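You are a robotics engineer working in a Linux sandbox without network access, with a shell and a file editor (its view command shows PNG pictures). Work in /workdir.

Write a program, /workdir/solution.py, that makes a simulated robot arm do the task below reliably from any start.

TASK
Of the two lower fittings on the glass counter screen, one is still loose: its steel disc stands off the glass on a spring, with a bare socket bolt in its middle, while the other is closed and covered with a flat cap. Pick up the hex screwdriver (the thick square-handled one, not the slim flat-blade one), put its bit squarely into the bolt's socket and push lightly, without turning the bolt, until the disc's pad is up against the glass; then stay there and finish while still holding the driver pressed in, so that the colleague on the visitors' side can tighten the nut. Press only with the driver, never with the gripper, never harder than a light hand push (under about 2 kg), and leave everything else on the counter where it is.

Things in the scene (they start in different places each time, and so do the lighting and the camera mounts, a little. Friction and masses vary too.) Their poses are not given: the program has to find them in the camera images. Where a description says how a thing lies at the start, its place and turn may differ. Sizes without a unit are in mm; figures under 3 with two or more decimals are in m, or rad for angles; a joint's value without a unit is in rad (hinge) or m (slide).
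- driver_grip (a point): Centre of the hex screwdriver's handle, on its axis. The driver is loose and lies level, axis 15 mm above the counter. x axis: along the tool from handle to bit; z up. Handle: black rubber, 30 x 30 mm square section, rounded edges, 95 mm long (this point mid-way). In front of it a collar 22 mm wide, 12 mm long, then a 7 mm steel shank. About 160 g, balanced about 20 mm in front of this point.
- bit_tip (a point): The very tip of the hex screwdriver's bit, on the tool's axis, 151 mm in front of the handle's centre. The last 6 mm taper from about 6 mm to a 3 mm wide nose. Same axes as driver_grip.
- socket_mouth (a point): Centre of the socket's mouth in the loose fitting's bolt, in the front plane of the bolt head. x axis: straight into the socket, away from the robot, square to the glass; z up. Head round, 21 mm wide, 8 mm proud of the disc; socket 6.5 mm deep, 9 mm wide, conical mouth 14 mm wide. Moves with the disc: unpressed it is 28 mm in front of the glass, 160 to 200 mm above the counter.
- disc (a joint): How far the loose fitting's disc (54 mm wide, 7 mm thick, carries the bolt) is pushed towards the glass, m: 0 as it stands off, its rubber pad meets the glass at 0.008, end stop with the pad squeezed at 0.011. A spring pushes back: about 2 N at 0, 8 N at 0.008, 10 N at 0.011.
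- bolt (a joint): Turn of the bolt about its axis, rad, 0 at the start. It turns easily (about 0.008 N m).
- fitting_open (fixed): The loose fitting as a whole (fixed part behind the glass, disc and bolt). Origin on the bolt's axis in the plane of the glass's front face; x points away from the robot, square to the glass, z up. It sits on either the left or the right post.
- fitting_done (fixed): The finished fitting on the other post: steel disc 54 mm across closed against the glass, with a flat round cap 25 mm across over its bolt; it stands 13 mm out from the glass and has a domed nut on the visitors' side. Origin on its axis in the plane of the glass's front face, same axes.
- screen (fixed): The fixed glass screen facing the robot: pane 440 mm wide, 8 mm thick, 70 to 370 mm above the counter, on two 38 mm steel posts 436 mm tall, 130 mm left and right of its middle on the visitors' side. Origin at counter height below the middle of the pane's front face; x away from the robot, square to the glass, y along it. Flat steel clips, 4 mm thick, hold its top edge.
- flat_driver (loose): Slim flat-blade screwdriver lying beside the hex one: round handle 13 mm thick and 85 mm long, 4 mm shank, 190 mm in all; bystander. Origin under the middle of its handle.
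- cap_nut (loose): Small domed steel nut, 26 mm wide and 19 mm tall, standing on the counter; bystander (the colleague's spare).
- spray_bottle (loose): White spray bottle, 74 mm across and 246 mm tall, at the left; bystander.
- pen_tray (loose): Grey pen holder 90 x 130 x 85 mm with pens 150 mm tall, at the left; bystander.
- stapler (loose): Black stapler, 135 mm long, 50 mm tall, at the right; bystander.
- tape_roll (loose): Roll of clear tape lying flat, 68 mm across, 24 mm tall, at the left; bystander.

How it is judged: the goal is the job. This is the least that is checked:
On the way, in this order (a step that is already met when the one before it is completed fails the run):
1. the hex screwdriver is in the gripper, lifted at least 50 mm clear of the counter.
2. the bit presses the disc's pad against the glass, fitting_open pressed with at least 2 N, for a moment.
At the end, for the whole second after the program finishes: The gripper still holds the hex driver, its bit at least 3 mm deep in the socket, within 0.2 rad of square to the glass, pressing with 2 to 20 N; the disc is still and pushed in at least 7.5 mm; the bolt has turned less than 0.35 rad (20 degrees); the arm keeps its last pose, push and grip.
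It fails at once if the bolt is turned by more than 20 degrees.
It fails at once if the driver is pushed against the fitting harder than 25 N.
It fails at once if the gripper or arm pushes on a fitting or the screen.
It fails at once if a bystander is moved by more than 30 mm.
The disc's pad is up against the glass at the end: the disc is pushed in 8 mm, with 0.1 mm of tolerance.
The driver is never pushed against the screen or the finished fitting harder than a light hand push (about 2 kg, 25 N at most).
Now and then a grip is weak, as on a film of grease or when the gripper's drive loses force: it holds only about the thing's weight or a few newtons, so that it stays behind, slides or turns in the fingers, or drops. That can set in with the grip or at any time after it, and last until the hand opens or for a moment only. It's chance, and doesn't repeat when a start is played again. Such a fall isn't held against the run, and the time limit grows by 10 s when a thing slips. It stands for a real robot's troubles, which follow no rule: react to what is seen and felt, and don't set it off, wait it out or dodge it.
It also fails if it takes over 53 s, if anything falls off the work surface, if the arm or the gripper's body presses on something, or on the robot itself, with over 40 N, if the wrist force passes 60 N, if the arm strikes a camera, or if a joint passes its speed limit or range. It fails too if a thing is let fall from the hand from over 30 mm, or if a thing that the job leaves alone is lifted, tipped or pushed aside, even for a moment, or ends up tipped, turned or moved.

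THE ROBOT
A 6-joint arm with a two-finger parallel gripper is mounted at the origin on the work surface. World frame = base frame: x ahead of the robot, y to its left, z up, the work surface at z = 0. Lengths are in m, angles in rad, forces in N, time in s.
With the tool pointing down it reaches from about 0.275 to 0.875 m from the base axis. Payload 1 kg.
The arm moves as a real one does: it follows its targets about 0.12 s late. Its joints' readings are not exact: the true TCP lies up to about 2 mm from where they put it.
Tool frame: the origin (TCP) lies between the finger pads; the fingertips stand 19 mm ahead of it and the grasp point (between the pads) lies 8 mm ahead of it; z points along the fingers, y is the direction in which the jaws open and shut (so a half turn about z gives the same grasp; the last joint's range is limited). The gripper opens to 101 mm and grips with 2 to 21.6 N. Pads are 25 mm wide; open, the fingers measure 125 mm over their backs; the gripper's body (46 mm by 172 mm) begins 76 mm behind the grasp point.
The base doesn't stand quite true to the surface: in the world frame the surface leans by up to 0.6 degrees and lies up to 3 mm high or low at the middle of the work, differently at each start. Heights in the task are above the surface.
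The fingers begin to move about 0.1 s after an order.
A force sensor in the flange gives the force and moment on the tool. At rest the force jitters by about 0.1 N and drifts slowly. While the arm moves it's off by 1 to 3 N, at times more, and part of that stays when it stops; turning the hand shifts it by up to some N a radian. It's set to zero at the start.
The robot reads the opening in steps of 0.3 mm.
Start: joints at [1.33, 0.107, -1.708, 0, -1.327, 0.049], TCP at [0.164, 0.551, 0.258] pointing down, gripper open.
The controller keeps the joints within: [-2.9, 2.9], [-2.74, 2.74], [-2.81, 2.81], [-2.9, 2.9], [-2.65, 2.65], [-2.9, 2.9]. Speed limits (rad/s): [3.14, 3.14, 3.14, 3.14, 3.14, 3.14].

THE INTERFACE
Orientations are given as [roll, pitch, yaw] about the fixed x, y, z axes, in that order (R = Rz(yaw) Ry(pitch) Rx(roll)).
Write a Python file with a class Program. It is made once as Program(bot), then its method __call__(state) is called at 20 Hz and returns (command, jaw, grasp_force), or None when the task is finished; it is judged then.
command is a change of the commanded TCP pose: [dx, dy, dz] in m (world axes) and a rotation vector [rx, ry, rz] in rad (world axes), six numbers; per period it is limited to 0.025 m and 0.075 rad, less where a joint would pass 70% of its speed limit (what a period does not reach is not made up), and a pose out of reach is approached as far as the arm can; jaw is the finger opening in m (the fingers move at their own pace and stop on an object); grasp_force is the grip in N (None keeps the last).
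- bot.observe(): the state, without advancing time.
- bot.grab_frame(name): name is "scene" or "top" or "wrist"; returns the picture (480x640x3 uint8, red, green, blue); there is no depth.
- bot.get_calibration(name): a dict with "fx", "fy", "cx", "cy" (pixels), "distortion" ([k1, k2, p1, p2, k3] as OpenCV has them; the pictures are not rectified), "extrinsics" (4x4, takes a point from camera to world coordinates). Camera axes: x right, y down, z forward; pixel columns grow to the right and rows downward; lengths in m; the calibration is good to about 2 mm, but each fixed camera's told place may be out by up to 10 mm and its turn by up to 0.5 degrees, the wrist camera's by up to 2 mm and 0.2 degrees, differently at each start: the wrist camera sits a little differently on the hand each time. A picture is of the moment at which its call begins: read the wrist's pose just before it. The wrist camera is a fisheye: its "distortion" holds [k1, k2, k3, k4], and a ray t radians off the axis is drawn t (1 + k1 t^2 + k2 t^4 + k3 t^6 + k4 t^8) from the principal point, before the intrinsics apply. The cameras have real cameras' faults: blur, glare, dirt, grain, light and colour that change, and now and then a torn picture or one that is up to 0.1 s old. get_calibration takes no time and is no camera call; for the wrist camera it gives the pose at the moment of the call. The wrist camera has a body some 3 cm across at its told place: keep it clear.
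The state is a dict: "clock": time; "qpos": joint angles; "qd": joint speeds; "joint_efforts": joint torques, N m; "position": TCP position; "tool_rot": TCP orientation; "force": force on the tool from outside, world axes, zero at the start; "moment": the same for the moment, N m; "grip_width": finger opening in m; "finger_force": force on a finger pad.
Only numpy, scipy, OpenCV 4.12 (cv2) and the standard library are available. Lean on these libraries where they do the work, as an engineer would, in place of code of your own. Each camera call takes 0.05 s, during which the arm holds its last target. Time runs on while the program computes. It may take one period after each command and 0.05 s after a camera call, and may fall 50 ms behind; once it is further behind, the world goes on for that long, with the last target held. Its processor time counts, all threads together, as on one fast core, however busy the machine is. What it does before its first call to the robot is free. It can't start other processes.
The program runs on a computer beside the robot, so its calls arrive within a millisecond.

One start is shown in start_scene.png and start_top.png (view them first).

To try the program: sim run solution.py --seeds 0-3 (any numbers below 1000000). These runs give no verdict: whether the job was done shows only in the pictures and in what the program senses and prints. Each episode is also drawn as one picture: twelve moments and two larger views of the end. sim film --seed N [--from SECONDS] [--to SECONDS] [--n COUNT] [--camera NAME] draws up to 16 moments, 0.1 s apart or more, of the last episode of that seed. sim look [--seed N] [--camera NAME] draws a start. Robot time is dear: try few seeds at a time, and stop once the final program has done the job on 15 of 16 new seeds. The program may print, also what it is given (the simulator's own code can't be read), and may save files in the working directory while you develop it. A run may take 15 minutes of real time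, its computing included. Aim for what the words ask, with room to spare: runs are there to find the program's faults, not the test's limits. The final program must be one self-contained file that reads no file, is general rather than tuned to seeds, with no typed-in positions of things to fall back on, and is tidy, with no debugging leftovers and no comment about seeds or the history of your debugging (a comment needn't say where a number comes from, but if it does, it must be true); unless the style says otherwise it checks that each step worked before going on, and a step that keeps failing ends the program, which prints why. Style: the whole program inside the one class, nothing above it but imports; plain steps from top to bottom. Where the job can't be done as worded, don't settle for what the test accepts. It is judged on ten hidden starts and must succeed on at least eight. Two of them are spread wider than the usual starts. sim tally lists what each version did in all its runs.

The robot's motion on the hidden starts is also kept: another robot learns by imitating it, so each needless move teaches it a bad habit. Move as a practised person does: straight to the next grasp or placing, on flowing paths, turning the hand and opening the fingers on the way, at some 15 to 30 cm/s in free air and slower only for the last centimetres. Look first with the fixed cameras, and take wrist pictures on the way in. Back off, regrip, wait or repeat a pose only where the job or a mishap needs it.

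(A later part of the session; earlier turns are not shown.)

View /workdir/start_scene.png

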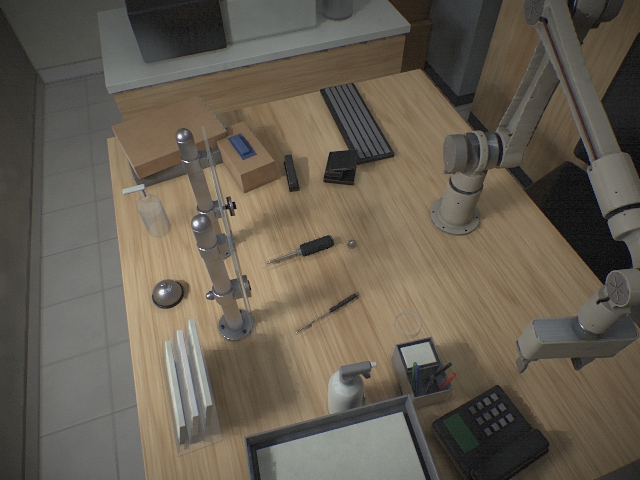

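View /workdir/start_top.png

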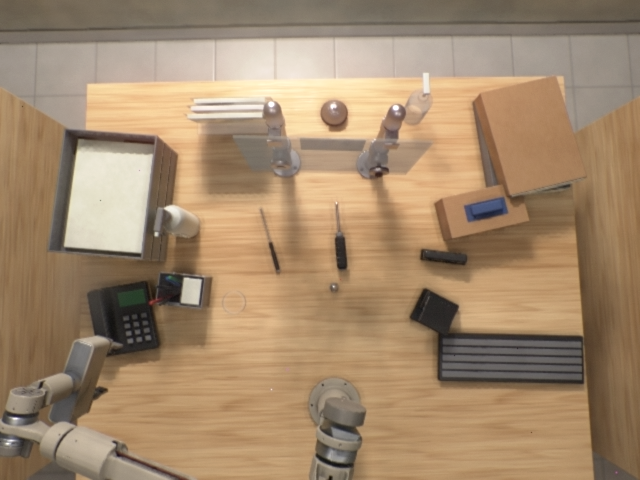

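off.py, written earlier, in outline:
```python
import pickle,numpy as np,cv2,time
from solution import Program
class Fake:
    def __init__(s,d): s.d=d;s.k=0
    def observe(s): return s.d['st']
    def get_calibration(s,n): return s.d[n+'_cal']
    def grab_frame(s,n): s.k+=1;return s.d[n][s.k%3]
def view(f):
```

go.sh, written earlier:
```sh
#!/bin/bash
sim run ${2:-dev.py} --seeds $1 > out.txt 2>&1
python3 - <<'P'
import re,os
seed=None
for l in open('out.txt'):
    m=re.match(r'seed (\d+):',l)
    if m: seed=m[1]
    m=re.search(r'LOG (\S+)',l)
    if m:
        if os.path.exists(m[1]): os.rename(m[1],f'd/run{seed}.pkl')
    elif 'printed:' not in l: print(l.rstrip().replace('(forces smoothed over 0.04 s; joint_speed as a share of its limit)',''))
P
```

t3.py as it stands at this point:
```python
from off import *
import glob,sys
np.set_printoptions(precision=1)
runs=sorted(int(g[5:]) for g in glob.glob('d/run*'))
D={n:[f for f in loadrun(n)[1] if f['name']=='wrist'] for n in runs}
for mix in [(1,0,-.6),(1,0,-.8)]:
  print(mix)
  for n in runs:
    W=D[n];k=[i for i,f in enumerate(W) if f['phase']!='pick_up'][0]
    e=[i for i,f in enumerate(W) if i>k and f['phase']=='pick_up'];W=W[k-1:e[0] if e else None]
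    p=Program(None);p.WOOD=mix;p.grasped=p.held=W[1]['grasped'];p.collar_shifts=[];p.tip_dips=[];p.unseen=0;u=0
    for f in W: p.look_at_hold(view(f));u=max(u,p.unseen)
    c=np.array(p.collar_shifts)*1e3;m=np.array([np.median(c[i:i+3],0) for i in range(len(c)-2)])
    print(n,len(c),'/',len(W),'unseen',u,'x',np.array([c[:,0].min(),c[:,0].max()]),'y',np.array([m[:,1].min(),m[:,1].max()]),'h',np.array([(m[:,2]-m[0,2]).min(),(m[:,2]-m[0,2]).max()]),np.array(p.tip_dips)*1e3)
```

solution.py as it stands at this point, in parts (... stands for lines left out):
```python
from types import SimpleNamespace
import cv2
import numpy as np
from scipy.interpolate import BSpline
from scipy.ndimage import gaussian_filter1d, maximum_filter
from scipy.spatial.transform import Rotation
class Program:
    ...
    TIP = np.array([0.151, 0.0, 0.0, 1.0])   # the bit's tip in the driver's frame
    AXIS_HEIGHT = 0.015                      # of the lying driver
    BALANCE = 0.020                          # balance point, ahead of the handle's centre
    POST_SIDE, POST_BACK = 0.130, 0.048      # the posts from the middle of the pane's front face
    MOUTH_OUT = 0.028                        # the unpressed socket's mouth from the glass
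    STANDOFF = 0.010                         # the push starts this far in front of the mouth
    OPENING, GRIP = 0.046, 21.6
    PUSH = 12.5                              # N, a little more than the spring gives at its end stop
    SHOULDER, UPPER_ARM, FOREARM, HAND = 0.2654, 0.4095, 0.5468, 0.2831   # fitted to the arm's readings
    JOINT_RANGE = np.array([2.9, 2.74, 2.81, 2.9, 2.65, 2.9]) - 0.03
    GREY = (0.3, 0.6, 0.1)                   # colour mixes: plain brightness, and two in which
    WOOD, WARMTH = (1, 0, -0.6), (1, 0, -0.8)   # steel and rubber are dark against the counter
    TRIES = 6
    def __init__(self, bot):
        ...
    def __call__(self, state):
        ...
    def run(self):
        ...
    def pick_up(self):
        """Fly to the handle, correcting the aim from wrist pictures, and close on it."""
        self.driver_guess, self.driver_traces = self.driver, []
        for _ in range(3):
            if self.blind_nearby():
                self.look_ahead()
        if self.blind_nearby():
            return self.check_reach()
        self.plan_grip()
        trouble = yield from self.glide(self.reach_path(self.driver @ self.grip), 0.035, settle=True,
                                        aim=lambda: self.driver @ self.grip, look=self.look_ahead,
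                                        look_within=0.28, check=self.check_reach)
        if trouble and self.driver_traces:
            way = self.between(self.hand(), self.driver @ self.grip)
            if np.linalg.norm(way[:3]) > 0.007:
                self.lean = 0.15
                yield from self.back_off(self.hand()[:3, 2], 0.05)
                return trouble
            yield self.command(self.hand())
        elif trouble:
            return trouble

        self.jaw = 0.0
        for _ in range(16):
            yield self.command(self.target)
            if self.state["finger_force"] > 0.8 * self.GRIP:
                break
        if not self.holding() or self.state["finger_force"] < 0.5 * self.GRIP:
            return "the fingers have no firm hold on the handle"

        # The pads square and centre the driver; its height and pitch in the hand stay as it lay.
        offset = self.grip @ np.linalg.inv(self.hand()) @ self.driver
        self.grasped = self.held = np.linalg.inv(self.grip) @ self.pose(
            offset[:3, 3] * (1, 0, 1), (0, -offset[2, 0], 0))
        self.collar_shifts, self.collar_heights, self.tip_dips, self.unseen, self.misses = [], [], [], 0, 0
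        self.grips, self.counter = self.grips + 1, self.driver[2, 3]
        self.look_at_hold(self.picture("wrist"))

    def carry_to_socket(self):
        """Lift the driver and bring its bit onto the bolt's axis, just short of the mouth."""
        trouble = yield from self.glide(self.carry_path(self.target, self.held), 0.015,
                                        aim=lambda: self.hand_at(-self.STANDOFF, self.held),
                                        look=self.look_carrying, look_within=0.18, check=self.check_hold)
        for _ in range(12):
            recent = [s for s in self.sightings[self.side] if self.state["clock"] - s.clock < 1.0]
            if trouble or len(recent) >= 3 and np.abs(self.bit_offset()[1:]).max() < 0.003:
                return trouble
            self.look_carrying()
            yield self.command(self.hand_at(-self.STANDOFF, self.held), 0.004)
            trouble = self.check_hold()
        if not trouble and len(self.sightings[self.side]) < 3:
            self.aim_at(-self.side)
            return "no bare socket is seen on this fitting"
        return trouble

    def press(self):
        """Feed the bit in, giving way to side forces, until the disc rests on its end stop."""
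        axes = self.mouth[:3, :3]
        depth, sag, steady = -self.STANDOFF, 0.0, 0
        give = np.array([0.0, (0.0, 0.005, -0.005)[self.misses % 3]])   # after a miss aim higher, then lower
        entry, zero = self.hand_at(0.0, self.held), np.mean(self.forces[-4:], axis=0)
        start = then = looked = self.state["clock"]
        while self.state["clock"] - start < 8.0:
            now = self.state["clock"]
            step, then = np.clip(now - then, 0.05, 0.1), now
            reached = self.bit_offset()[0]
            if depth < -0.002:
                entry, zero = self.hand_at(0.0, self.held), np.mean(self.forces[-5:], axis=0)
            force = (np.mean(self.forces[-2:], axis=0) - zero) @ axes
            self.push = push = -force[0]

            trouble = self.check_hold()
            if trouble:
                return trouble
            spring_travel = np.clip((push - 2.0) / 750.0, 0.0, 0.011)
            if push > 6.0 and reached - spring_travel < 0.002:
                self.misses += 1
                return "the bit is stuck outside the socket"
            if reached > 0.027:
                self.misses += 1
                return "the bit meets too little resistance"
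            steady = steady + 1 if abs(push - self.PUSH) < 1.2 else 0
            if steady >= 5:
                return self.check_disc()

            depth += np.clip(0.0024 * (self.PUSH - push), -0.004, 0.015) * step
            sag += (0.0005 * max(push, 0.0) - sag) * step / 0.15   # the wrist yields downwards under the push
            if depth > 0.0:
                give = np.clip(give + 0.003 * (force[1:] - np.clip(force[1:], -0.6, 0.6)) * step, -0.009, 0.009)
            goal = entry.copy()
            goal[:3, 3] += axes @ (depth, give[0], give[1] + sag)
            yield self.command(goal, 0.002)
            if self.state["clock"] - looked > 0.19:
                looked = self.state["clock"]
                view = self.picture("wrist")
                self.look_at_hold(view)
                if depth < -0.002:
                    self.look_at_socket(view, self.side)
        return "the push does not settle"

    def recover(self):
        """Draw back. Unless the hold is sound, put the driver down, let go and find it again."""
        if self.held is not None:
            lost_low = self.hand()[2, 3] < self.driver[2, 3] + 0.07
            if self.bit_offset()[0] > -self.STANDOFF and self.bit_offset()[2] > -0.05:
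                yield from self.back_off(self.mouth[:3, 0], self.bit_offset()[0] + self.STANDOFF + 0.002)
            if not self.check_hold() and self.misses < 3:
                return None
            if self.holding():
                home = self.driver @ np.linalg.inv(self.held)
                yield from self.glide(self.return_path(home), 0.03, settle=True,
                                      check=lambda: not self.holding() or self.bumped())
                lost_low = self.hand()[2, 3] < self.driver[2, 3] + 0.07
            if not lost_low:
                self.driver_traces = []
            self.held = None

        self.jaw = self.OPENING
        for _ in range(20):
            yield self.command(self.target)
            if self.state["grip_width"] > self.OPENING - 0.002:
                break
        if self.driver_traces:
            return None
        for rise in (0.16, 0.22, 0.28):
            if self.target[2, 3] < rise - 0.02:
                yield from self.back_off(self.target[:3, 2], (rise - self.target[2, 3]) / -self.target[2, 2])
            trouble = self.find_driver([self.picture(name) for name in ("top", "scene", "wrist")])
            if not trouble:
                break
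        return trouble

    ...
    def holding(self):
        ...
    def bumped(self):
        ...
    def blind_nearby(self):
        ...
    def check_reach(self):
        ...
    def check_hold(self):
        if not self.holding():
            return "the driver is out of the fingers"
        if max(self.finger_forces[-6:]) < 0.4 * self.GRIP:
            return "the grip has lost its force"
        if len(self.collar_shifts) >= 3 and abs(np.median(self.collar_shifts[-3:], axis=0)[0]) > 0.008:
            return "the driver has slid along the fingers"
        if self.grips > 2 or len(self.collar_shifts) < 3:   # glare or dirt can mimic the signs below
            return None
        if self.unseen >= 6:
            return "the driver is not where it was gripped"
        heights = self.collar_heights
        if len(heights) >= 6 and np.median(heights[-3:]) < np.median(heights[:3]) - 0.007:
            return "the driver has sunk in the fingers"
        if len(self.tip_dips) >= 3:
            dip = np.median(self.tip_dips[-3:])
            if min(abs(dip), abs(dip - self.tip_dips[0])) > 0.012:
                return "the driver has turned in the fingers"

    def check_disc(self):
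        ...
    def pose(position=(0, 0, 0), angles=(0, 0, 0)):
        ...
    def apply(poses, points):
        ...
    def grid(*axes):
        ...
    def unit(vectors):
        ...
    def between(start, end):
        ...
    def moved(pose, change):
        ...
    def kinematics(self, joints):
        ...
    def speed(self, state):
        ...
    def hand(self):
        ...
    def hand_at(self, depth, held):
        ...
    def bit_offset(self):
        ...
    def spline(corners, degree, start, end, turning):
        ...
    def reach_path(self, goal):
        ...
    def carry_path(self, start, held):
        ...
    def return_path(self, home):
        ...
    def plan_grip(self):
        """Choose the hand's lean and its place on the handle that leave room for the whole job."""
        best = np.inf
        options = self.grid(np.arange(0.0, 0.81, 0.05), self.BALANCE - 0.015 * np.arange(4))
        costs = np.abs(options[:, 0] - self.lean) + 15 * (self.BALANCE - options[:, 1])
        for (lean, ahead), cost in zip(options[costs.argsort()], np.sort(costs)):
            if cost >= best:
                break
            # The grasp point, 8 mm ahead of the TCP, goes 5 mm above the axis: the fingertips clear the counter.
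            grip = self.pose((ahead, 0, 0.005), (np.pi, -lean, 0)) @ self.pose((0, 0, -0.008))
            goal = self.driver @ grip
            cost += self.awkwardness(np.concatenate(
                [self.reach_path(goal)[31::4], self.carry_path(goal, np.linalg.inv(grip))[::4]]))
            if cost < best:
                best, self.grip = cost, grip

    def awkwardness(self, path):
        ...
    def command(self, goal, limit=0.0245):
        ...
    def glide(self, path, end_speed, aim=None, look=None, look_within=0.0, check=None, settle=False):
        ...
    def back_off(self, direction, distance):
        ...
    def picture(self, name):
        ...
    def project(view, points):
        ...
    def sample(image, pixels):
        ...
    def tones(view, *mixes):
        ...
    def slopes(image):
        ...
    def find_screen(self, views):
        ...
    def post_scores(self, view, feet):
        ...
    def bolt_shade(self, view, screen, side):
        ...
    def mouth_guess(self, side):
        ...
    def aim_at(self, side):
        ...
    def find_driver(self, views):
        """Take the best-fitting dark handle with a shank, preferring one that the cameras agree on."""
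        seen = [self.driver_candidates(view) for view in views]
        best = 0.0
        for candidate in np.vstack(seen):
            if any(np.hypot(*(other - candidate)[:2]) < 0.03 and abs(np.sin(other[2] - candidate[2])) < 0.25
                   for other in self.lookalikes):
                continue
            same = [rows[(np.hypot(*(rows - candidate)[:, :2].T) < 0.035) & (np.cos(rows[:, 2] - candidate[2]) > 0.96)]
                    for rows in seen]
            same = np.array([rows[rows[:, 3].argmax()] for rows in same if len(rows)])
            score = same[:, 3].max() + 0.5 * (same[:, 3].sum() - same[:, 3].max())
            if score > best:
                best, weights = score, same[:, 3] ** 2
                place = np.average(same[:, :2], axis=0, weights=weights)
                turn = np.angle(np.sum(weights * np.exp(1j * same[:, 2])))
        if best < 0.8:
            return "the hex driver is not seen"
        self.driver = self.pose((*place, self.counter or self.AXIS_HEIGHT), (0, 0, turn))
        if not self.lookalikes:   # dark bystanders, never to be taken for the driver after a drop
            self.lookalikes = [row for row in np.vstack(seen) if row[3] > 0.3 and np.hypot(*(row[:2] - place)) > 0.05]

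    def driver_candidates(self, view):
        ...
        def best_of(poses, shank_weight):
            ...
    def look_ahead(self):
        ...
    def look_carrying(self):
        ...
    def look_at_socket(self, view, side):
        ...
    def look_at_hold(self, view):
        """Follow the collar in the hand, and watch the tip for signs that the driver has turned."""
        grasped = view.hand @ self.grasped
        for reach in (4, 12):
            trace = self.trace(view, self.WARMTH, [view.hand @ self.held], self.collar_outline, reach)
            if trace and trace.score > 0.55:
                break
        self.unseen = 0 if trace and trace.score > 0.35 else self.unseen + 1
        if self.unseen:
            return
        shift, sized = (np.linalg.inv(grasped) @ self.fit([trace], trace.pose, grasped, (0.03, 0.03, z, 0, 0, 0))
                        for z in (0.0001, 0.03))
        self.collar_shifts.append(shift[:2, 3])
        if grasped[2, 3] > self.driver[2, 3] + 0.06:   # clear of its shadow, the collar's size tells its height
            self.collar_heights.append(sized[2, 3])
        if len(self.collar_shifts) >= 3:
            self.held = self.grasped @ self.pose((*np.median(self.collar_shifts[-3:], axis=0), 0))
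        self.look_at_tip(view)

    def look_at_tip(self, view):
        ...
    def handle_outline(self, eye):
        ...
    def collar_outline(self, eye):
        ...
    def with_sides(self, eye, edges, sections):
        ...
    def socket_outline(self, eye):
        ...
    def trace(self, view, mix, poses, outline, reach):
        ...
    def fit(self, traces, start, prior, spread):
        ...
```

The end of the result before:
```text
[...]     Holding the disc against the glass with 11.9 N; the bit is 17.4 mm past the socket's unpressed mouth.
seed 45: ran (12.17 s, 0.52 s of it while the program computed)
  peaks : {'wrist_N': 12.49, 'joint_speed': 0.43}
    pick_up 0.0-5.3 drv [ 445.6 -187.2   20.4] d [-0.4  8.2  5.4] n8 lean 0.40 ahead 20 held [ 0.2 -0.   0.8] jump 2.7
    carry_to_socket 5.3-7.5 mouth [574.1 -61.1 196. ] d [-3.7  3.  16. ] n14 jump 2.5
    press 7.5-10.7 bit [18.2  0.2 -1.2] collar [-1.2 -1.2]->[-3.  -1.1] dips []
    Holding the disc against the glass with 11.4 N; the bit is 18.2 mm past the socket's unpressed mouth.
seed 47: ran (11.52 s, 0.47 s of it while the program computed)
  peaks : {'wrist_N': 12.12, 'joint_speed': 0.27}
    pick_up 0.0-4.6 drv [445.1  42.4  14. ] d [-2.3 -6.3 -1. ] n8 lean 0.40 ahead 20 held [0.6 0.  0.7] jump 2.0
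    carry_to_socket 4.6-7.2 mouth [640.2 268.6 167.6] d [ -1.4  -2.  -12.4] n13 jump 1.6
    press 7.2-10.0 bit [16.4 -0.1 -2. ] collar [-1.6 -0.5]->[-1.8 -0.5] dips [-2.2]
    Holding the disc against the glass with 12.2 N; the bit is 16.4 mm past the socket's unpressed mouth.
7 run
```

```bash
cd /workdir; python3 - <<'E'
from off import *
np.set_printoptions(precision=3)
log,F=loadrun(24);P=Program(None)
for l in log:
  st=l['st']
  if 9.2<st['clock']<9.9 or 11.3<st['clock']<11.8: print('%.2f'%st['clock'],st['position'],l['target'][:3,3],st['force'].round(1),st['qpos'].round(2),st['tool_rot'].round(2))
W=[f for f in F if f['name']=='wrist'];a=[[f for f in W if f['st']['clock']<t][-1] for t in (6.8,9.0,9.6,11.6)]
o=[]
for f in a:
    v=view(f);im=f['im'][...,::-1].copy();q=lambda X:tuple(P.project(v,np.array(X)[None,:3])[0].round().astype(int).tolist())
    cv2.circle(im,q(f['driver'][:,3]),2,(0,255,0));cv2.circle(im,q(f['driver']@P.TIP),2,(0,255,0));o.append(cv2.resize(im[100:380,160:480],None,fx=2,fy=2))
cv2.imwrite('pics/m.png',np.vstack([np.hstack(o[:2]),np.hstack(o[2:])]))
E
```

View /workdir/pics/m.png

```text
9.26 [ 0.378 -0.014  0.049] [ 0.38  -0.009  0.034] [ 1.3 -0.4 -0.7] [-0.21 -0.29 -2.51  0.49 -0.72 -1.27] [ 3.14 -0.4   0.72]
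9.31 [ 0.377 -0.012  0.045] [ 0.381 -0.008  0.03 ] [-1.2  1.2 -0.9] [-0.2  -0.28 -2.52  0.49 -0.72 -1.27] [ 3.14 -0.4   0.72]
9.41 [ 0.381 -0.01   0.038] [ 0.382 -0.007  0.027] [-2.4 -0.4  8. ] [-0.2  -0.25 -2.51  0.51 -0.69 -1.28] [ 3.14 -0.4   0.72]
9.46 [ 0.384 -0.009  0.038] [ 0.382 -0.007  0.029] [-1.1  0.4  9.1] [-0.19 -0.24 -2.51  0.51 -0.68 -1.28] [ 3.14 -0.41  0.72]
9.51 [ 0.387 -0.009  0.038] [ 0.382 -0.008  0.032] [-3.7 -0.4 16.8] [-0.19 -0.24 -2.5   0.52 -0.68 -1.28] [ 3.14 -0.41  0.71]
9.56 [ 0.391 -0.008  0.038] [ 0.382 -0.009  0.036] [-1.   0.7 15.2] [-0.19 -0.23 -2.5   0.52 -0.67 -1.28] [ 3.13 -0.41  0.72]
9.61 [ 0.391 -0.008  0.038] [ 0.382 -0.011  0.042] [-1.6  1.1 12.9] [-0.19 -0.23 -2.5   0.52 -0.67 -1.28] [ 3.13 -0.41  0.71]
9.66 [ 0.391 -0.009  0.039] [ 0.381 -0.012  0.048] [1.8 1.6 5. ] [-0.19 -0.23 -2.5   0.52 -0.67 -1.28] [ 3.13 -0.41  0.72]
9.71 [ 0.387 -0.01   0.039] [ 0.379 -0.014  0.054] [-0.1 -0.5  0.4] [-0.19 -0.24 -2.5   0.51 -0.68 -1.28] [ 3.13 -0.41  0.72]
9.76 [ 0.382 -0.01   0.041] [ 0.378 -0.015  0.058] [-1.4  0.5 -1.1] [-0.2  -0.26 -2.51  0.5  -0.7  -1.27] [ 3.14 -0.4   0.72]
9.81 [ 0.38  -0.011  0.046] [ 0.376 -0.016  0.063] [-0.6  0.5 -1. ] [-0.2  -0.27 -2.51  0.5  -0.71 -1.27] [ 3.14 -0.4   0.72]
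9.86 [ 0.381 -0.013  0.052] [ 0.375 -0.017  0.066] [ 0.9  0.8 -1.4] [-0.21 -0.29 -2.51  0.49 -0.72 -1.26] [ 3.13 -0.41  0.72]
11.36 [ 0.382 -0.008  0.037] [ 0.384 -0.005  0.028] [-3.2  0.5  8. ] [-0.03 -0.16 -2.42  0.15 -0.78 -0.84] [-3.14 -0.15  0.72]
11.41 [ 0.386 -0.007  0.038] [ 0.384 -0.006  0.029] [-2.2  0.6 11.5] [-0.02 -0.16 -2.42  0.15 -0.77 -0.84] [ 3.14 -0.15  0.72]
11.46 [ 0.388 -0.007  0.037] [ 0.384 -0.006  0.032] [-5.8 -0.  20.4] [-0.02 -0.15 -2.41  0.15 -0.77 -0.84] [ 3.14 -0.15  0.72]
11.51 [ 0.391 -0.006  0.037] [ 0.384 -0.007  0.036] [-3.8  0.6 20.7] [-0.02 -0.15 -2.41  0.15 -0.76 -0.84] [ 3.14 -0.16  0.72]
11.56 [ 0.392 -0.006  0.037] [ 0.385 -0.008  0.042] [-3.1  0.7 16.9] [-0.02 -0.15 -2.41  0.15 -0.76 -0.84] [ 3.14 -0.16  0.72]
11.61 [ 0.392 -0.006  0.038] [ 0.384 -0.008  0.049] [-0.3  1.1  7.3] [-0.02 -0.15 -2.41  0.15 -0.76 -0.83] [ 3.13 -0.16  0.72]
11.66 [ 0.389 -0.006  0.038] [ 0.384 -0.009  0.054] [ 1.4 -0.3 -0.8] [-0.02 -0.16 -2.42  0.15 -0.77 -0.84] [ 3.14 -0.16  0.72]
11.71 [ 0.384 -0.007  0.04 ] [ 0.383 -0.01   0.059] [-0.3  0.8 -1.1] [-0.02 -0.17 -2.42  0.15 -0.78 -0.84] [-3.14 -0.15  0.72]
11.76 [ 0.382 -0.007  0.045] [ 0.383 -0.01   0.064] [-0.7  1.1 -1.7] [-0.02 -0.18 -2.42  0.14 -0.8  -0.84] [-3.14 -0.15  0.72]
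```

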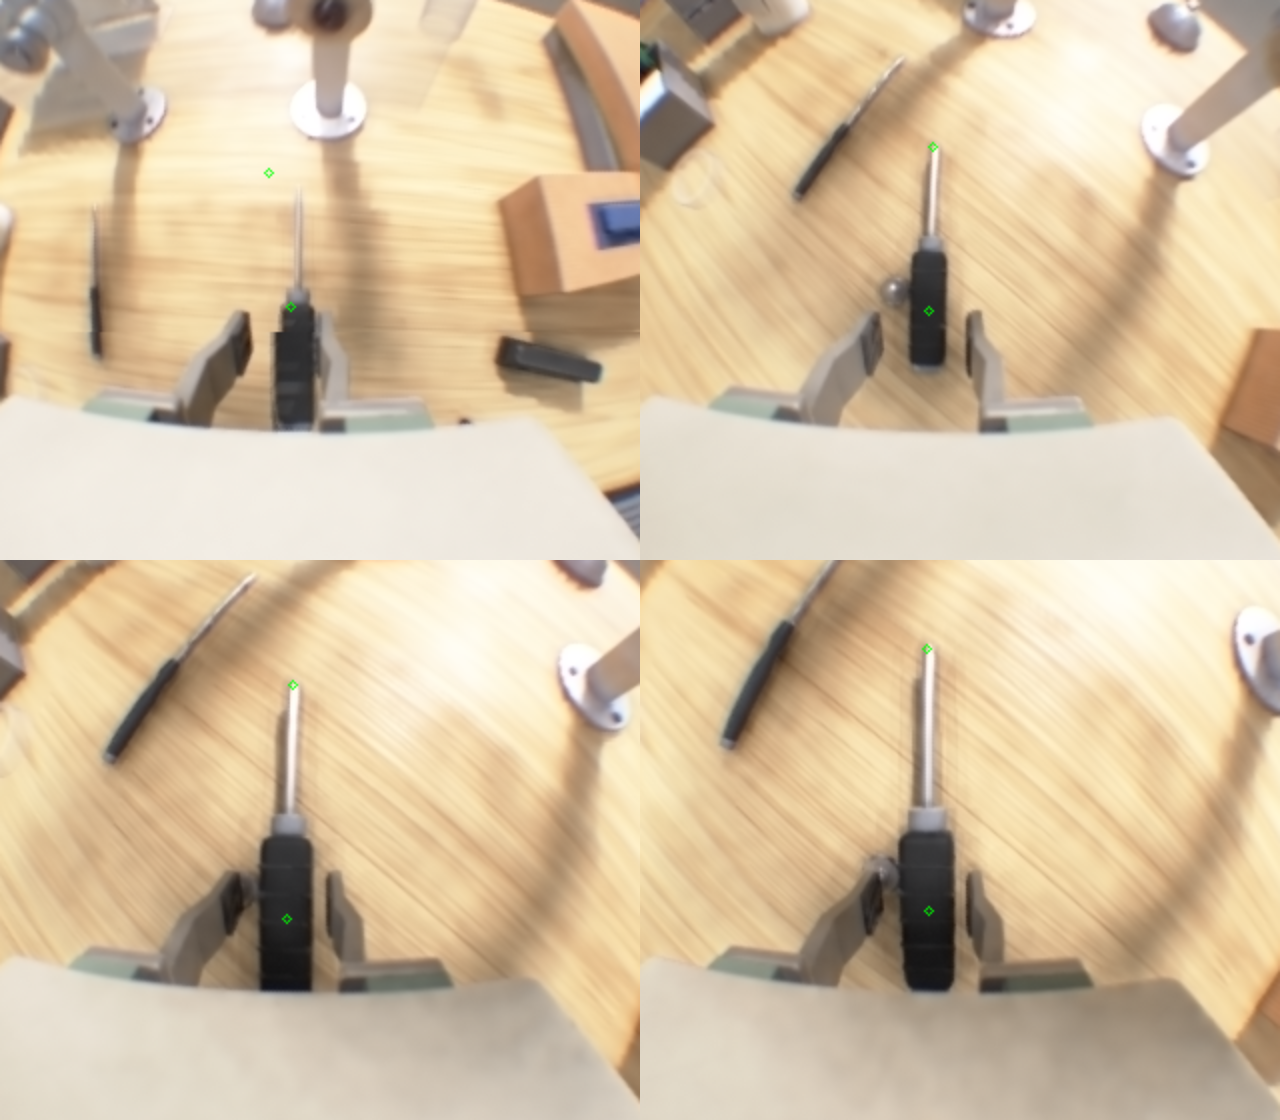

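```bash
cd /workdir; python3 - <<'E'
s=open('solution.py').read()
def rep(a,b):
    global s
    assert a in s,a
    s=s.replace(a,b)
rep("""                self.lean = 0.15
""","""                self.lean = 0.2
                self.blocked.append(self.ahead)
""")
rep("""self.BALANCE - 0.015 * np.arange(4))
        costs = np.abs(options[:, 0] - self.lean) + 15 * (self.BALANCE - options[:, 1])
""","""self.BALANCE + 0.015 * np.arange(-3, 2))
        costs = np.abs(options[:, 0] - self.lean) + 15 * np.abs(options[:, 1] - self.BALANCE)
        for place in self.blocked:
            costs += np.clip(3 - 75 * np.abs(options[:, 1] - place), 0, None)
""")
rep("best, self.grip = cost, grip","best, self.grip, self.ahead = cost, grip, ahead")
rep("""        if not self.lookalikes: ""","""        self.blocked = []         # places along the handle where a finger has met something
        if not self.lookalikes: """)
rep("""        for rise in (0.16, 0.22, 0.28):
""","""        for _ in range(8):   # a dropped driver needs a moment to come to rest
            yield self.command(self.target)
        for rise in (0.16, 0.22, 0.28):
""")
open('solution.py','w').write(s)
E
(./go.sh 24,29,30 f_dropmid.py; ./go.sh 33 f_dropend.py;./go.sh 34 f_high.py; ./go.sh 15 f_grease.py)| grep -v drawn
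```

```text
seed 24: ran (17.29 s, 0.74 s of it while the program computed)
  peaks : {'wrist_N': 12.16, 'joint_speed': 0.47}
    pick_up 0.0-4.9 drv [444.7 -78.4  15.6] d [ 7.9 -8.   0.6] n8 lean 0.40 ahead 20 held [0.4 0.  0.9] jump 2.8
    carry_to_socket 4.9-6.3 mouth [ 611.5 -102.3  199.8] d [ 7.  -3.8 19.8] n8 jump 2.3 the driver has slid along the fingers
    Mishap: the driver has slid along the fingers
    recover 6.3-7.2
    pick_up 7.2-10.3 drv [399.5 -41.4  15.2] d [ 3.3 -0.9 -0.4] n8 lean 0.40 ahead 20 held [0.3 0.  0.7] jump 1.7
    carry_to_socket 10.3-12.7 mouth [ 611.  -102.6  198.6] d [ 6.6 -4.1 18.6] n24 jump 1.7
    press 12.7-15.7 bit [17.1  0.4 -2.7] collar [0.9 1.2]->[1.  1.1] dips [5.1]
    Holding the disc against the glass with 11.7 N; the bit is 17.1 mm past the socket's unpressed mouth.
seed 29: ran (16.03 s, 0.78 s of it while the program computed)
  peaks : {'wrist_N': 12.09, 'joint_speed': 0.28}
    pick_up 0.0-4.7 drv [439.6 117.9  16.5] d [ 0.1 -0.9  1.5] n8 lean 0.40 ahead 20 held [0.5 0.  0.9] jump 3.2
    carry_to_socket 4.7-6.0 mouth [599.9 -49.6 182.2] d [0.4 1.7 2.2] n10 jump 2.2 the grip has lost its force
    Mishap: the grip has lost its force
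    recover 6.0-6.9
    pick_up 6.9-9.5 drv [397.1 -32.5  16.7] d [-10.1   4.9   0.2] n8 lean 0.40 ahead 20 held [ 0.6 -0.   0.9] jump 2.2
    carry_to_socket 9.5-11.5 mouth [594.7 -49.4 182. ] d [-4.8  1.8  2. ] n25 jump 1.6
    press 11.5-14.5 bit [18.  -0.1 -3.1] collar [-1.2 -0.8]->[-1.2 -0.6] dips []
    Holding the disc against the glass with 11.9 N; the bit is 18.0 mm past the socket's unpressed mouth.
seed 30: ran (23.51 s, 0.76 s of it while the program computed)
  peaks : {'wrist_N': 11.89, 'joint_speed': 0.28}
    pick_up 0.0-4.7 drv [484.2 124.7  18.1] d [ 6.7 -4.2  3.1] n9 lean 0.40 ahead 20 held [0.2 0.  1.6] jump 2.0
    carry_to_socket 4.7-6.2 mouth [ 628.6 -112.4  168.7] d [ 10.7  -1.2 -11.3] n4 jump 3.0 the driver is out of the fingers
    Mishap: the driver is out of the fingers
    recover 6.2-7.0
    pick_up 7.0-9.7 drv [415.4 -50.   16.8] d [ 0.1 -5.4 -1.3] n8 lean 0.40 ahead 20 held [0.5 0.  0.8] jump 2.4
    carry_to_socket 9.7-11.8 mouth [ 623.9 -110.4  167.8] d [  6.    0.7 -12.2] n21 jump 2.1
    press 11.8-13.6 bit [11.6 -3.2 -1.2] collar [-1.1 -0.7]->[-0.6 -4.2] dips [] the driver has sunk in the fingers
    Mishap: the driver has sunk in the fingers
    recover 13.6-16.4
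    pick_up 16.4-17.0 drv [414.9 -46.   16.7] d [-0.5  4.  -0. ] n2 lean 0.40 ahead 20 held [0.2 0.  0.2] jump 0.8
    carry_to_socket 17.0-19.1 mouth [ 623.8 -110.5  167.8] d [  5.9   0.7 -12.2] n33 jump 1.7
    press 19.1-22.0 bit [16.  -2.7 -1.9] collar [-0.8 -1.3]->[-0.7 -4.5] dips []
    Holding the disc against the glass with 11.7 N; the bit is 16.0 mm past the socket's unpressed mouth.
3 run
seed 33: ran (19.3 s, 0.75 s of it while the program computed)
  peaks : {'wrist_N': 12.02, 'joint_speed': 0.52}
    pick_up 0.0-5.2 drv [435.9 -22.1  14.9] d [ 8.4 -4.6 -0.1] n8 lean 0.40 ahead 20 held [0.5 0.  0.9] jump 1.7
    carry_to_socket 5.2-7.5 mouth [674.4  71.9 191.9] d [ 5.  -1.1 11.9] n15 jump 2.4
    press 7.5-8.0 bit [-3.9  0.3  1. ] collar [-1.2 -0.5]->[-1.1 -0.6] dips [ 1.5  1.5 -0.7] the driver is out of the fingers
    Mishap: the driver is out of the fingers
    recover 8.0-9.3
    pick_up 9.3-12.3 drv [525.   69.3  14.3] d [14.2  1.7 -0.6] n8 lean 0.40 ahead 20 held [ 0.4 -0.   0.8] jump 1.5
    carry_to_socket 12.3-14.8 mouth [674.3  71.9 192. ] d [ 4.9 -1.  12. ] n32 jump 2.5
    press 14.8-17.8 bit [18.2 -0.3 -2. ] collar [-0.7 -0.6]->[-0.6 -0.5] dips [-1.4]
    Holding the disc against the glass with 11.7 N; the bit is 18.2 mm past the socket's unpressed mouth.
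1 run
seed 34: ran (18.97 s, 0.57 s of it while the program computed)
  peaks : {'wrist_N': 12.24, 'joint_speed': 0.44}
    pick_up 0.0-5.0 drv [446.1 123.1  15.2] d [0.3 5.  0.2] n8 lean 0.40 ahead 20 held [0.3 0.  0.9] jump 1.8
    carry_to_socket 5.0-7.3 mouth [626.3 158.3 189.7] d [-2.9  5.3  9.7] n17 jump 2.0
    press 7.3-8.8 bit [ 7.4 -0.2 -2.5] collar [-1.3 -0.1]->[-1.2  0.2] dips [1.4 2.2] the bit is stuck outside the socket
    Mishap: the bit is stuck outside the socket
    recover 8.8-9.5
    carry_to_socket 9.5-10.0 mouth [626.5 158.  189.4] d [-2.7  5.   9.4] n22 jump 0.4
    press 10.0-13.2 bit [18.5  0.1  4.8] collar [-1.3 -0.1]->[-1.2  0.3] dips [1.4 2.2] the disc has not gone in
    Mishap: the disc has not gone in
    recover 13.2-14.0
    carry_to_socket 14.0-14.5 mouth [626.5 158.  189.3] d [-2.7  5.   9.3] n27 jump 0.5
    press 14.5-17.5 bit [16.3 -0.3 -7.5] collar [-1.3 -0.1]->[-1.1  0.2] dips [1.4 2.2]
    Holding the disc against the glass with 11.8 N; the bit is 16.3 mm past the socket's unpressed mouth.
1 run
seed 15: ran (29.88 s, 0.68 s of it while the program computed)
  peaks : {'wrist_N': 12.48, 'joint_speed': 0.44}
    pick_up 0.0-5.5 drv [ 484.1 -143.4   13. ] d [  8.5 -11.   -2. ] n8 lean 0.35 ahead -25 held [ 0.1 -0.   0.6] jump 2.9
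    carry_to_socket 5.5-8.1 mouth [524.6 -57.5 189.6] d [ 3.8 -0.4  9.6] n13 jump 1.5
    press 8.1-10.8 bit [28.6  0.1  0.3] collar [-1.5  0.6]->[-1.5  0.6] dips [1.6] the bit meets too little resistance
    Mishap: the bit meets too little resistance
    recover 10.8-11.6
    carry_to_socket 11.6-12.0 mouth [524.5 -57.7 189.3] d [ 3.7 -0.6  9.3] n18 jump 0.5
    press 12.0-14.7 bit [28.7  0.1  5.3] collar [-1.5  0.6]->[-1.5  0.6] dips [1.6] the bit meets too little resistance
    Mishap: the bit meets too little resistance
    recover 14.7-15.5
    carry_to_socket 15.5-16.0 mouth [524.6 -57.7 189.2] d [ 3.8 -0.6  9.2] n23 jump 0.6
    press 16.0-18.7 bit [28.6  0.1 -4.6] collar [-1.5  0.6]->[-1.5  0.6] dips [1.6] the bit meets too little resistance
    Mishap: the bit meets too little resistance
    recover 18.7-22.1
    pick_up 22.1-22.8 drv [ 479.5 -137.8   13. ] d [-4.6  5.6 -0. ] n2 lean 0.35 ahead -25 held [-0.4  0.   0. ] jump 0.9
    carry_to_socket 22.8-25.4 mouth [524.6 -57.7 189.2] d [ 3.8 -0.6  9.2] n34 jump 2.1
    press 25.4-28.4 bit [17.  -0.3 -2.7] collar [-1.2  0.9]->[-1.1  1.1] dips [-0.   4.3 -0. ]
    Holding the disc against the glass with 11.4 N; the bit is 17.0 mm past the socket's unpressed mouth.
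1 run
```

```bash
cd /workdir; python3 - <<'E'
from off import *
P=Program(None);o=[]
for n,ts in((30,(11.5,12.6,13.1,13.5)),(15,(5.7,7.0,7.6,8.4))):
  log,F=loadrun(n);W=[f for f in F if f['name']=='wrist']
  o.append(np.hstack([cv2.resize([f for f in W if f['st']['clock']<t][-1]['im'][110:330,240:370,::-1],None,fx=3,fy=3,interpolation=2) for t in ts]))
cv2.imwrite('pics/m.png',np.vstack(o))
E
```

View /workdir/pics/m.png

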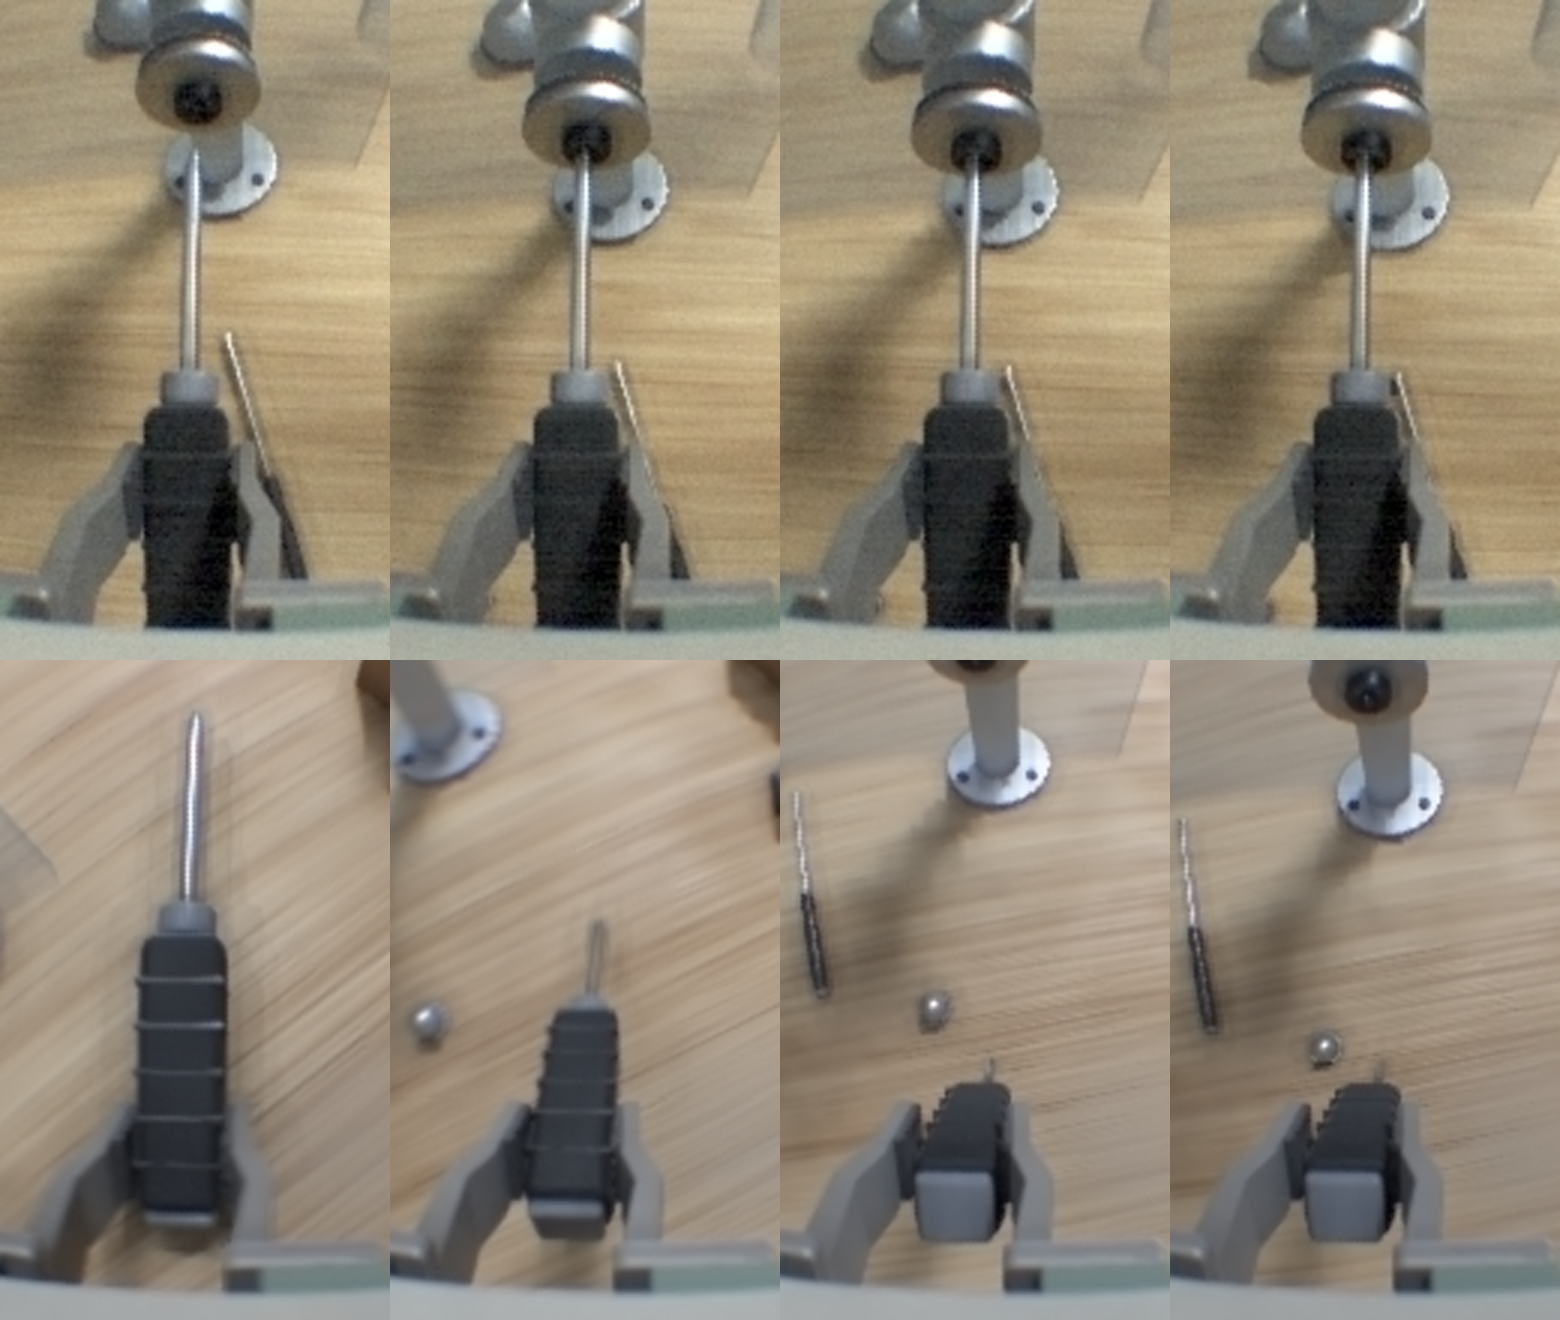

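```bash
cd /workdir; python3 - <<'E'
s=open('solution.py').read()
def rep(a,b):
    global s
    assert a in s,a
    s=s.replace(a,b)
rep("if self.grips > 2 or len(self.collar_shifts) < 3:","if self.grips > 2:")
rep("self.unseen >= 6","self.unseen >= 4")
rep("""        if grasped[2, 3] > self.driver[2, 3] + 0.06:   # clear of its shadow, the collar's size tells its height
            self.collar_heights.append(sized[2, 3])
        if len(self.collar_shifts) >= 3:
            self.held = self.grasped @ self.pose((*np.median(self.collar_shifts[-3:], axis=0), 0))
""","""        along = np.median(self.collar_shifts[-3:], axis=0)[0]
        across = np.median(self.collar_shifts, axis=0)[1]   # the pads let it slide, but not move sideways
        if len(self.collar_shifts) >= 3:
            self.held = self.grasped @ self.pose((along, across, 0))
        if grasped[2, 3] > self.driver[2, 3] + 0.06 and abs(shift[1, 3] - across) < 0.001:
            self.collar_heights.append(sized[2, 3])   # clear of shadows, the collar's size tells its height
""")
rep("""        trouble = yield from self.glide(self.carry_path(self.target, self.held), 0.015,
""","""        watched = 0.18 if self.ahead == self.BALANCE else np.inf   # off its balance point it may swing down
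        trouble = yield from self.glide(self.carry_path(self.target, self.held), 0.015,
""")
rep("look_within=0.18,","look_within=watched,")
rep("(0.0, 0.005, -0.005)","(0.0, 0.004, -0.004)")
open('solution.py','w').write(s)
E
sed -i 's/p.grasped=p.held=W\[1\]/p.driver=W[1]["driver"];p.collar_heights=[];p.grasped=p.held=W[1]/' t3.py
(./go.sh 15 f_grease.py; ./go.sh 100-111)| grep -v drawn | cut -c1-170
```

```text
seed 15: ran (16.91 s, 0.71 s of it while the program computed)
  peaks : {'wrist_N': 12.44, 'joint_speed': 0.46}
    pick_up 0.0-5.5 drv [ 484.  -143.2   13.1] d [  8.4 -10.9  -1.9] n8 lean 0.35 ahead -25 held [ 0.1 -0.   0.8] jump 2.6
    carry_to_socket 5.5-6.5 mouth [523.2 -59.  190.7] d [ 2.4 -2.  10.7] n5 jump 3.0 the driver has slid along the fingers
    Mishap: the driver has slid along the fingers
    recover 6.5-8.4
    pick_up 8.4-9.6 drv [ 492.6 -148.8   13. ] d [ 8.6 -5.6 -0.1] n5 lean 0.40 ahead 20 held [-0.2  0.   0.1] jump 0.9
    carry_to_socket 9.6-12.3 mouth [524.  -58.  189.6] d [ 3.2 -0.9  9.6] n14 jump 2.3
    press 12.3-15.4 bit [17.8 -0.6 -3.2] collar [-0.9  1.6]->[-0.9  1.4] dips [ 7.2  5.8 -0. ]
    Holding the disc against the glass with 12.2 N; the bit is 17.8 mm past the socket's unpressed mouth.
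1 run
seed 100: ran (11.46 s, 0.66 s of it while the program computed)
  peaks : {'wrist_N': 12.06, 'joint_speed': 0.33}
    pick_up 0.0-4.9 drv [477.8 138.2  16.7] d [10.1  5.   1.7] n8 lean 0.40 ahead 20 held [ 0.4 -0.   0.9] jump 2.7
    carry_to_socket 4.9-7.0 mouth [682.4  63.9 192.6] d [ 2.9 10.1 12.6] n13 jump 2.0
    press 7.0-10.0 bit [16.7 -0.4 -1.7] collar [-2.  -0.6]->[-2.1 -0.6] dips [5.1 4.3]
    Holding the disc against the glass with 11.8 N; the bit is 16.7 mm past the socket's unpressed mouth.
seed 101: ran (11.02 s, 0.52 s of it while the program computed)
  peaks : {'wrist_N': 12.17, 'joint_speed': 0.54}
    pick_up 0.0-4.3 drv [419.  151.9  14.3] d [-2.  -3.9 -0.7] n8 lean 0.40 ahead 20 held [0.4 0.  1. ] jump 2.9
    carry_to_socket 4.3-6.6 mouth [656.6 208.5 196.8] d [-2.8  1.4 16.8] n14 jump 2.3
    press 6.6-9.5 bit [16.4 -0.5 -1.7] collar [-1.1 -0.6]->[-1.  -0.7] dips [0.7]
    Holding the disc against the glass with 12.4 N; the bit is 16.4 mm past the socket's unpressed mouth.
seed 102: ran (12.89 s, 0.54 s of it while the program computed)
  peaks : {'wrist_N': 13.87, 'joint_speed': 0.6}
    pick_up 0.0-5.0 drv [585.7 -22.2  14. ] d [ 0.9 -6.6 -1. ] n8 lean 0.75 ahead 20 held [0.2 0.  0.9] jump 2.6
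    carry_to_socket 5.0-8.0 mouth [656.2 131.5 198.1] d [-1.7 -5.8 18.1] n16 jump 2.6
    press 8.0-11.4 bit [16.8 -0.8 -1.4] collar [-1.6 -0.7]->[-2.1 -1.1] dips []
    Holding the disc against the glass with 13.1 N; the bit is 16.8 mm past the socket's unpressed mouth.
seed 103: ran (12.57 s, 0.52 s of it while the program computed)
  peaks : {'wrist_N': 12.33, 'joint_speed': 0.5}
    pick_up 0.0-5.2 drv [500.7 160.6   9.6] d [ 9.5 -6.3 -5.4] n11 lean 0.40 ahead 20 held [0.4 0.  1. ] jump 2.2
    carry_to_socket 5.2-7.9 mouth [620.  -54.1 171.5] d [-0.3 -1.2 -8.5] n9 jump 2.8
    press 7.9-11.1 bit [17.5  0.9 -3.7] collar [ 0.4 -0.8]->[ 0.1 -0.9] dips [-9.4 -5.1 -4.3]
    Holding the disc against the glass with 11.9 N; the bit is 17.5 mm past the socket's unpressed mouth.
seed 104: ran (12.45 s, 0.6 s of it while the program computed)
  peaks : {'wrist_N': 12.61, 'joint_speed': 0.37}
    pick_up 0.0-4.6 drv [439.6 221.8  16.8] d [10.3 -4.8  1.8] n8 lean 0.40 ahead 20 held [0.4 0.  0.8] jump 2.2
    carry_to_socket 4.6-7.5 mouth [ 612.8 -117.   190.4] d [ 4.7 -1.6 10.4] n11 jump 2.3
    press 7.5-10.9 bit [17.7  0.  -2.4] collar [-1.5  0.1]->[-1.7  0.1] dips [ 2.2 -0. ]
    Holding the disc against the glass with 12.3 N; the bit is 17.7 mm past the socket's unpressed mouth.
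seed 105: ran (12.06 s, 0.51 s of it while the program computed)
  peaks : {'wrist_N': 11.79, 'joint_speed': 0.51}
    pick_up 0.0-5.0 drv [456.5  65.5  18.5] d [ 4.5 -6.2  3.5] n8 lean 0.40 ahead 20 held [ 0.4 -0.   1.3] jump 2.1
    carry_to_socket 5.0-7.3 mouth [660.6 -60.1 200.9] d [-3.6 -0.7 20.9] n13 jump 2.3
    press 7.3-10.5 bit [17.6  0.1 -0.8] collar [-1.  -2.3]->[-3.9 -2.4] dips []
    Holding the disc against the glass with 11.5 N; the bit is 17.6 mm past the socket's unpressed mouth.
seed 106: ran (21.89 s, 0.59 s of it while the program computed)
  peaks : {'wrist_N': 14.32, 'joint_speed': 0.44}
    pick_up 0.0-4.7 drv [399.6 164.2  16.6] d [0.1 1.3 1.6] n8 lean 0.40 ahead 20 held [0.2 0.  0.6] jump 2.5
    carry_to_socket 4.7-7.8 mouth [ 603.9 -205.8  175.1] d [-0.3  7.2 -4.9] n10 jump 1.9
    press 7.8-10.0 bit [10.7  0.6  1.1] collar [-1.2 -0.4]->[-9.7 -0.6] dips [-0.7 -2.9] the driver has slid along the fingers
    Mishap: the driver has slid along the fingers
    recover 10.0-13.8
    pick_up 13.8-14.4 drv [400.6 166.   16.6] d [ 1.   1.8 -0. ] n2 lean 0.40 ahead 20 held [ 0.6 -0.   0.1] jump 0.5
    carry_to_socket 14.4-17.4 mouth [ 603.9 -205.8  175.1] d [-0.3  7.2 -4.9] n21 jump 2.2
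    press 17.4-20.4 bit [16.9  0.6 -1.3] collar [ 0.5 -0.4]->[ 0.5 -0.6] dips [-4.3 -3.6 -2.2]
    Holding the disc against the glass with 11.8 N; the bit is 16.9 mm past the socket's unpressed mouth.
seed 107: ran (11.55 s, 0.55 s of it while the program computed)
  peaks : {'wrist_N': 12.44, 'joint_speed': 0.36}
    pick_up 0.0-5.1 drv [ 412.3 -129.4   15.6] d [1.3 2.6 0.6] n8 lean 0.40 ahead 20 held [0.3 0.  0.8] jump 3.2
    carry_to_socket 5.1-7.1 mouth [ 597.4 -136.5  178.1] d [-5.   3.4 -1.9] n17 jump 2.4
    press 7.1-10.1 bit [17.5  0.7 -2.3] collar [-1.6 -1. ]->[-1.3 -1.1] dips [3.6 2.2]
    Holding the disc against the glass with 11.9 N; the bit is 17.5 mm past the socket's unpressed mouth.
seed 108: ran (11.06 s, 0.56 s of it while the program computed)
  peaks : {'wrist_N': 12.12, 'joint_speed': 0.33}
    pick_up 0.0-4.5 drv [395.2 146.   16.2] d [9.9 2.  1.2] n9 lean 0.40 ahead 20 held [0.2 0.  0.7] jump 1.7
    carry_to_socket 4.5-6.7 mouth [649.9 191.  189.6] d [8.4 7.9 9.6] n14 jump 1.9
    press 6.7-9.5 bit [16.1 -0.4 -1.3] collar [-0.8 -0.2]->[-0.9 -0.1] dips [-0.]
    Holding the disc against the glass with 12.4 N; the bit is 16.1 mm past the socket's unpressed mouth.
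seed 109: ran (12.38 s, 0.53 s of it while the program computed)
  peaks : {'wrist_N': 12.29, 'joint_speed': 0.34}
    pick_up 0.0-5.2 drv [ 424.7 -169.1   20.6] d [ 8.3 -4.8  5.6] n8 lean 0.40 ahead 20 held [0.5 0.  1. ] jump 2.7
    carry_to_socket 5.2-7.9 mouth [639.6 112.8 172.7] d [ 1.6 -1.8 -7.3] n15 jump 2.5
    press 7.9-10.9 bit [17.2 -0.5 -2. ] collar [-1.6 -2.6]->[-2.  -2.5] dips [ 2.9 -0.7]
    Holding the disc against the glass with 11.9 N; the bit is 17.2 mm past the socket's unpressed mouth.
seed 110: ran (11.97 s, 0.52 s of it while the program computed)
  peaks : {'wrist_N': 12.1, 'joint_speed': 0.41}
    pick_up 0.0-5.3 drv [ 376.4 -200.8   15.6] d [ 9.6 -7.3  0.6] n9 lean 0.40 ahead 20 held [0.2 0.  0.7] jump 3.5
    carry_to_socket 5.3-7.4 mouth [ 639.1 -111.8  167.6] d [  9.6   0.3 -12.4] n15 jump 3.0
    press 7.4-10.4 bit [17.2  0.4 -2. ] collar [-1.3 -0.6]->[-1.1 -0.6] dips [2.2]
    Holding the disc against the glass with 11.4 N; the bit is 17.2 mm past the socket's unpressed mouth.
seed 111: ran (12.29 s, 0.59 s of it while the program computed)
  peaks : {'wrist_N': 11.84, 'joint_speed': 0.27}
    pick_up 0.0-5.3 drv [ 538.3 -138.5   16.4] d [8.4 3.7 1.4] n8 lean 0.40 ahead 20 held [0.8 0.  1.5] jump 2.4
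    carry_to_socket 5.3-7.8 mouth [628.4  23.  197.2] d [ 2.7  7.6 17.2] n13 jump 2.2
    press 7.8-10.8 bit [17.4  0.2 -2.2] collar [-0.2 -0.6]->[-0.2 -0.6] dips [-1.5]
    Holding the disc against the glass with 11.7 N; the bit is 17.4 mm past the socket's unpressed mouth.
12 run
```

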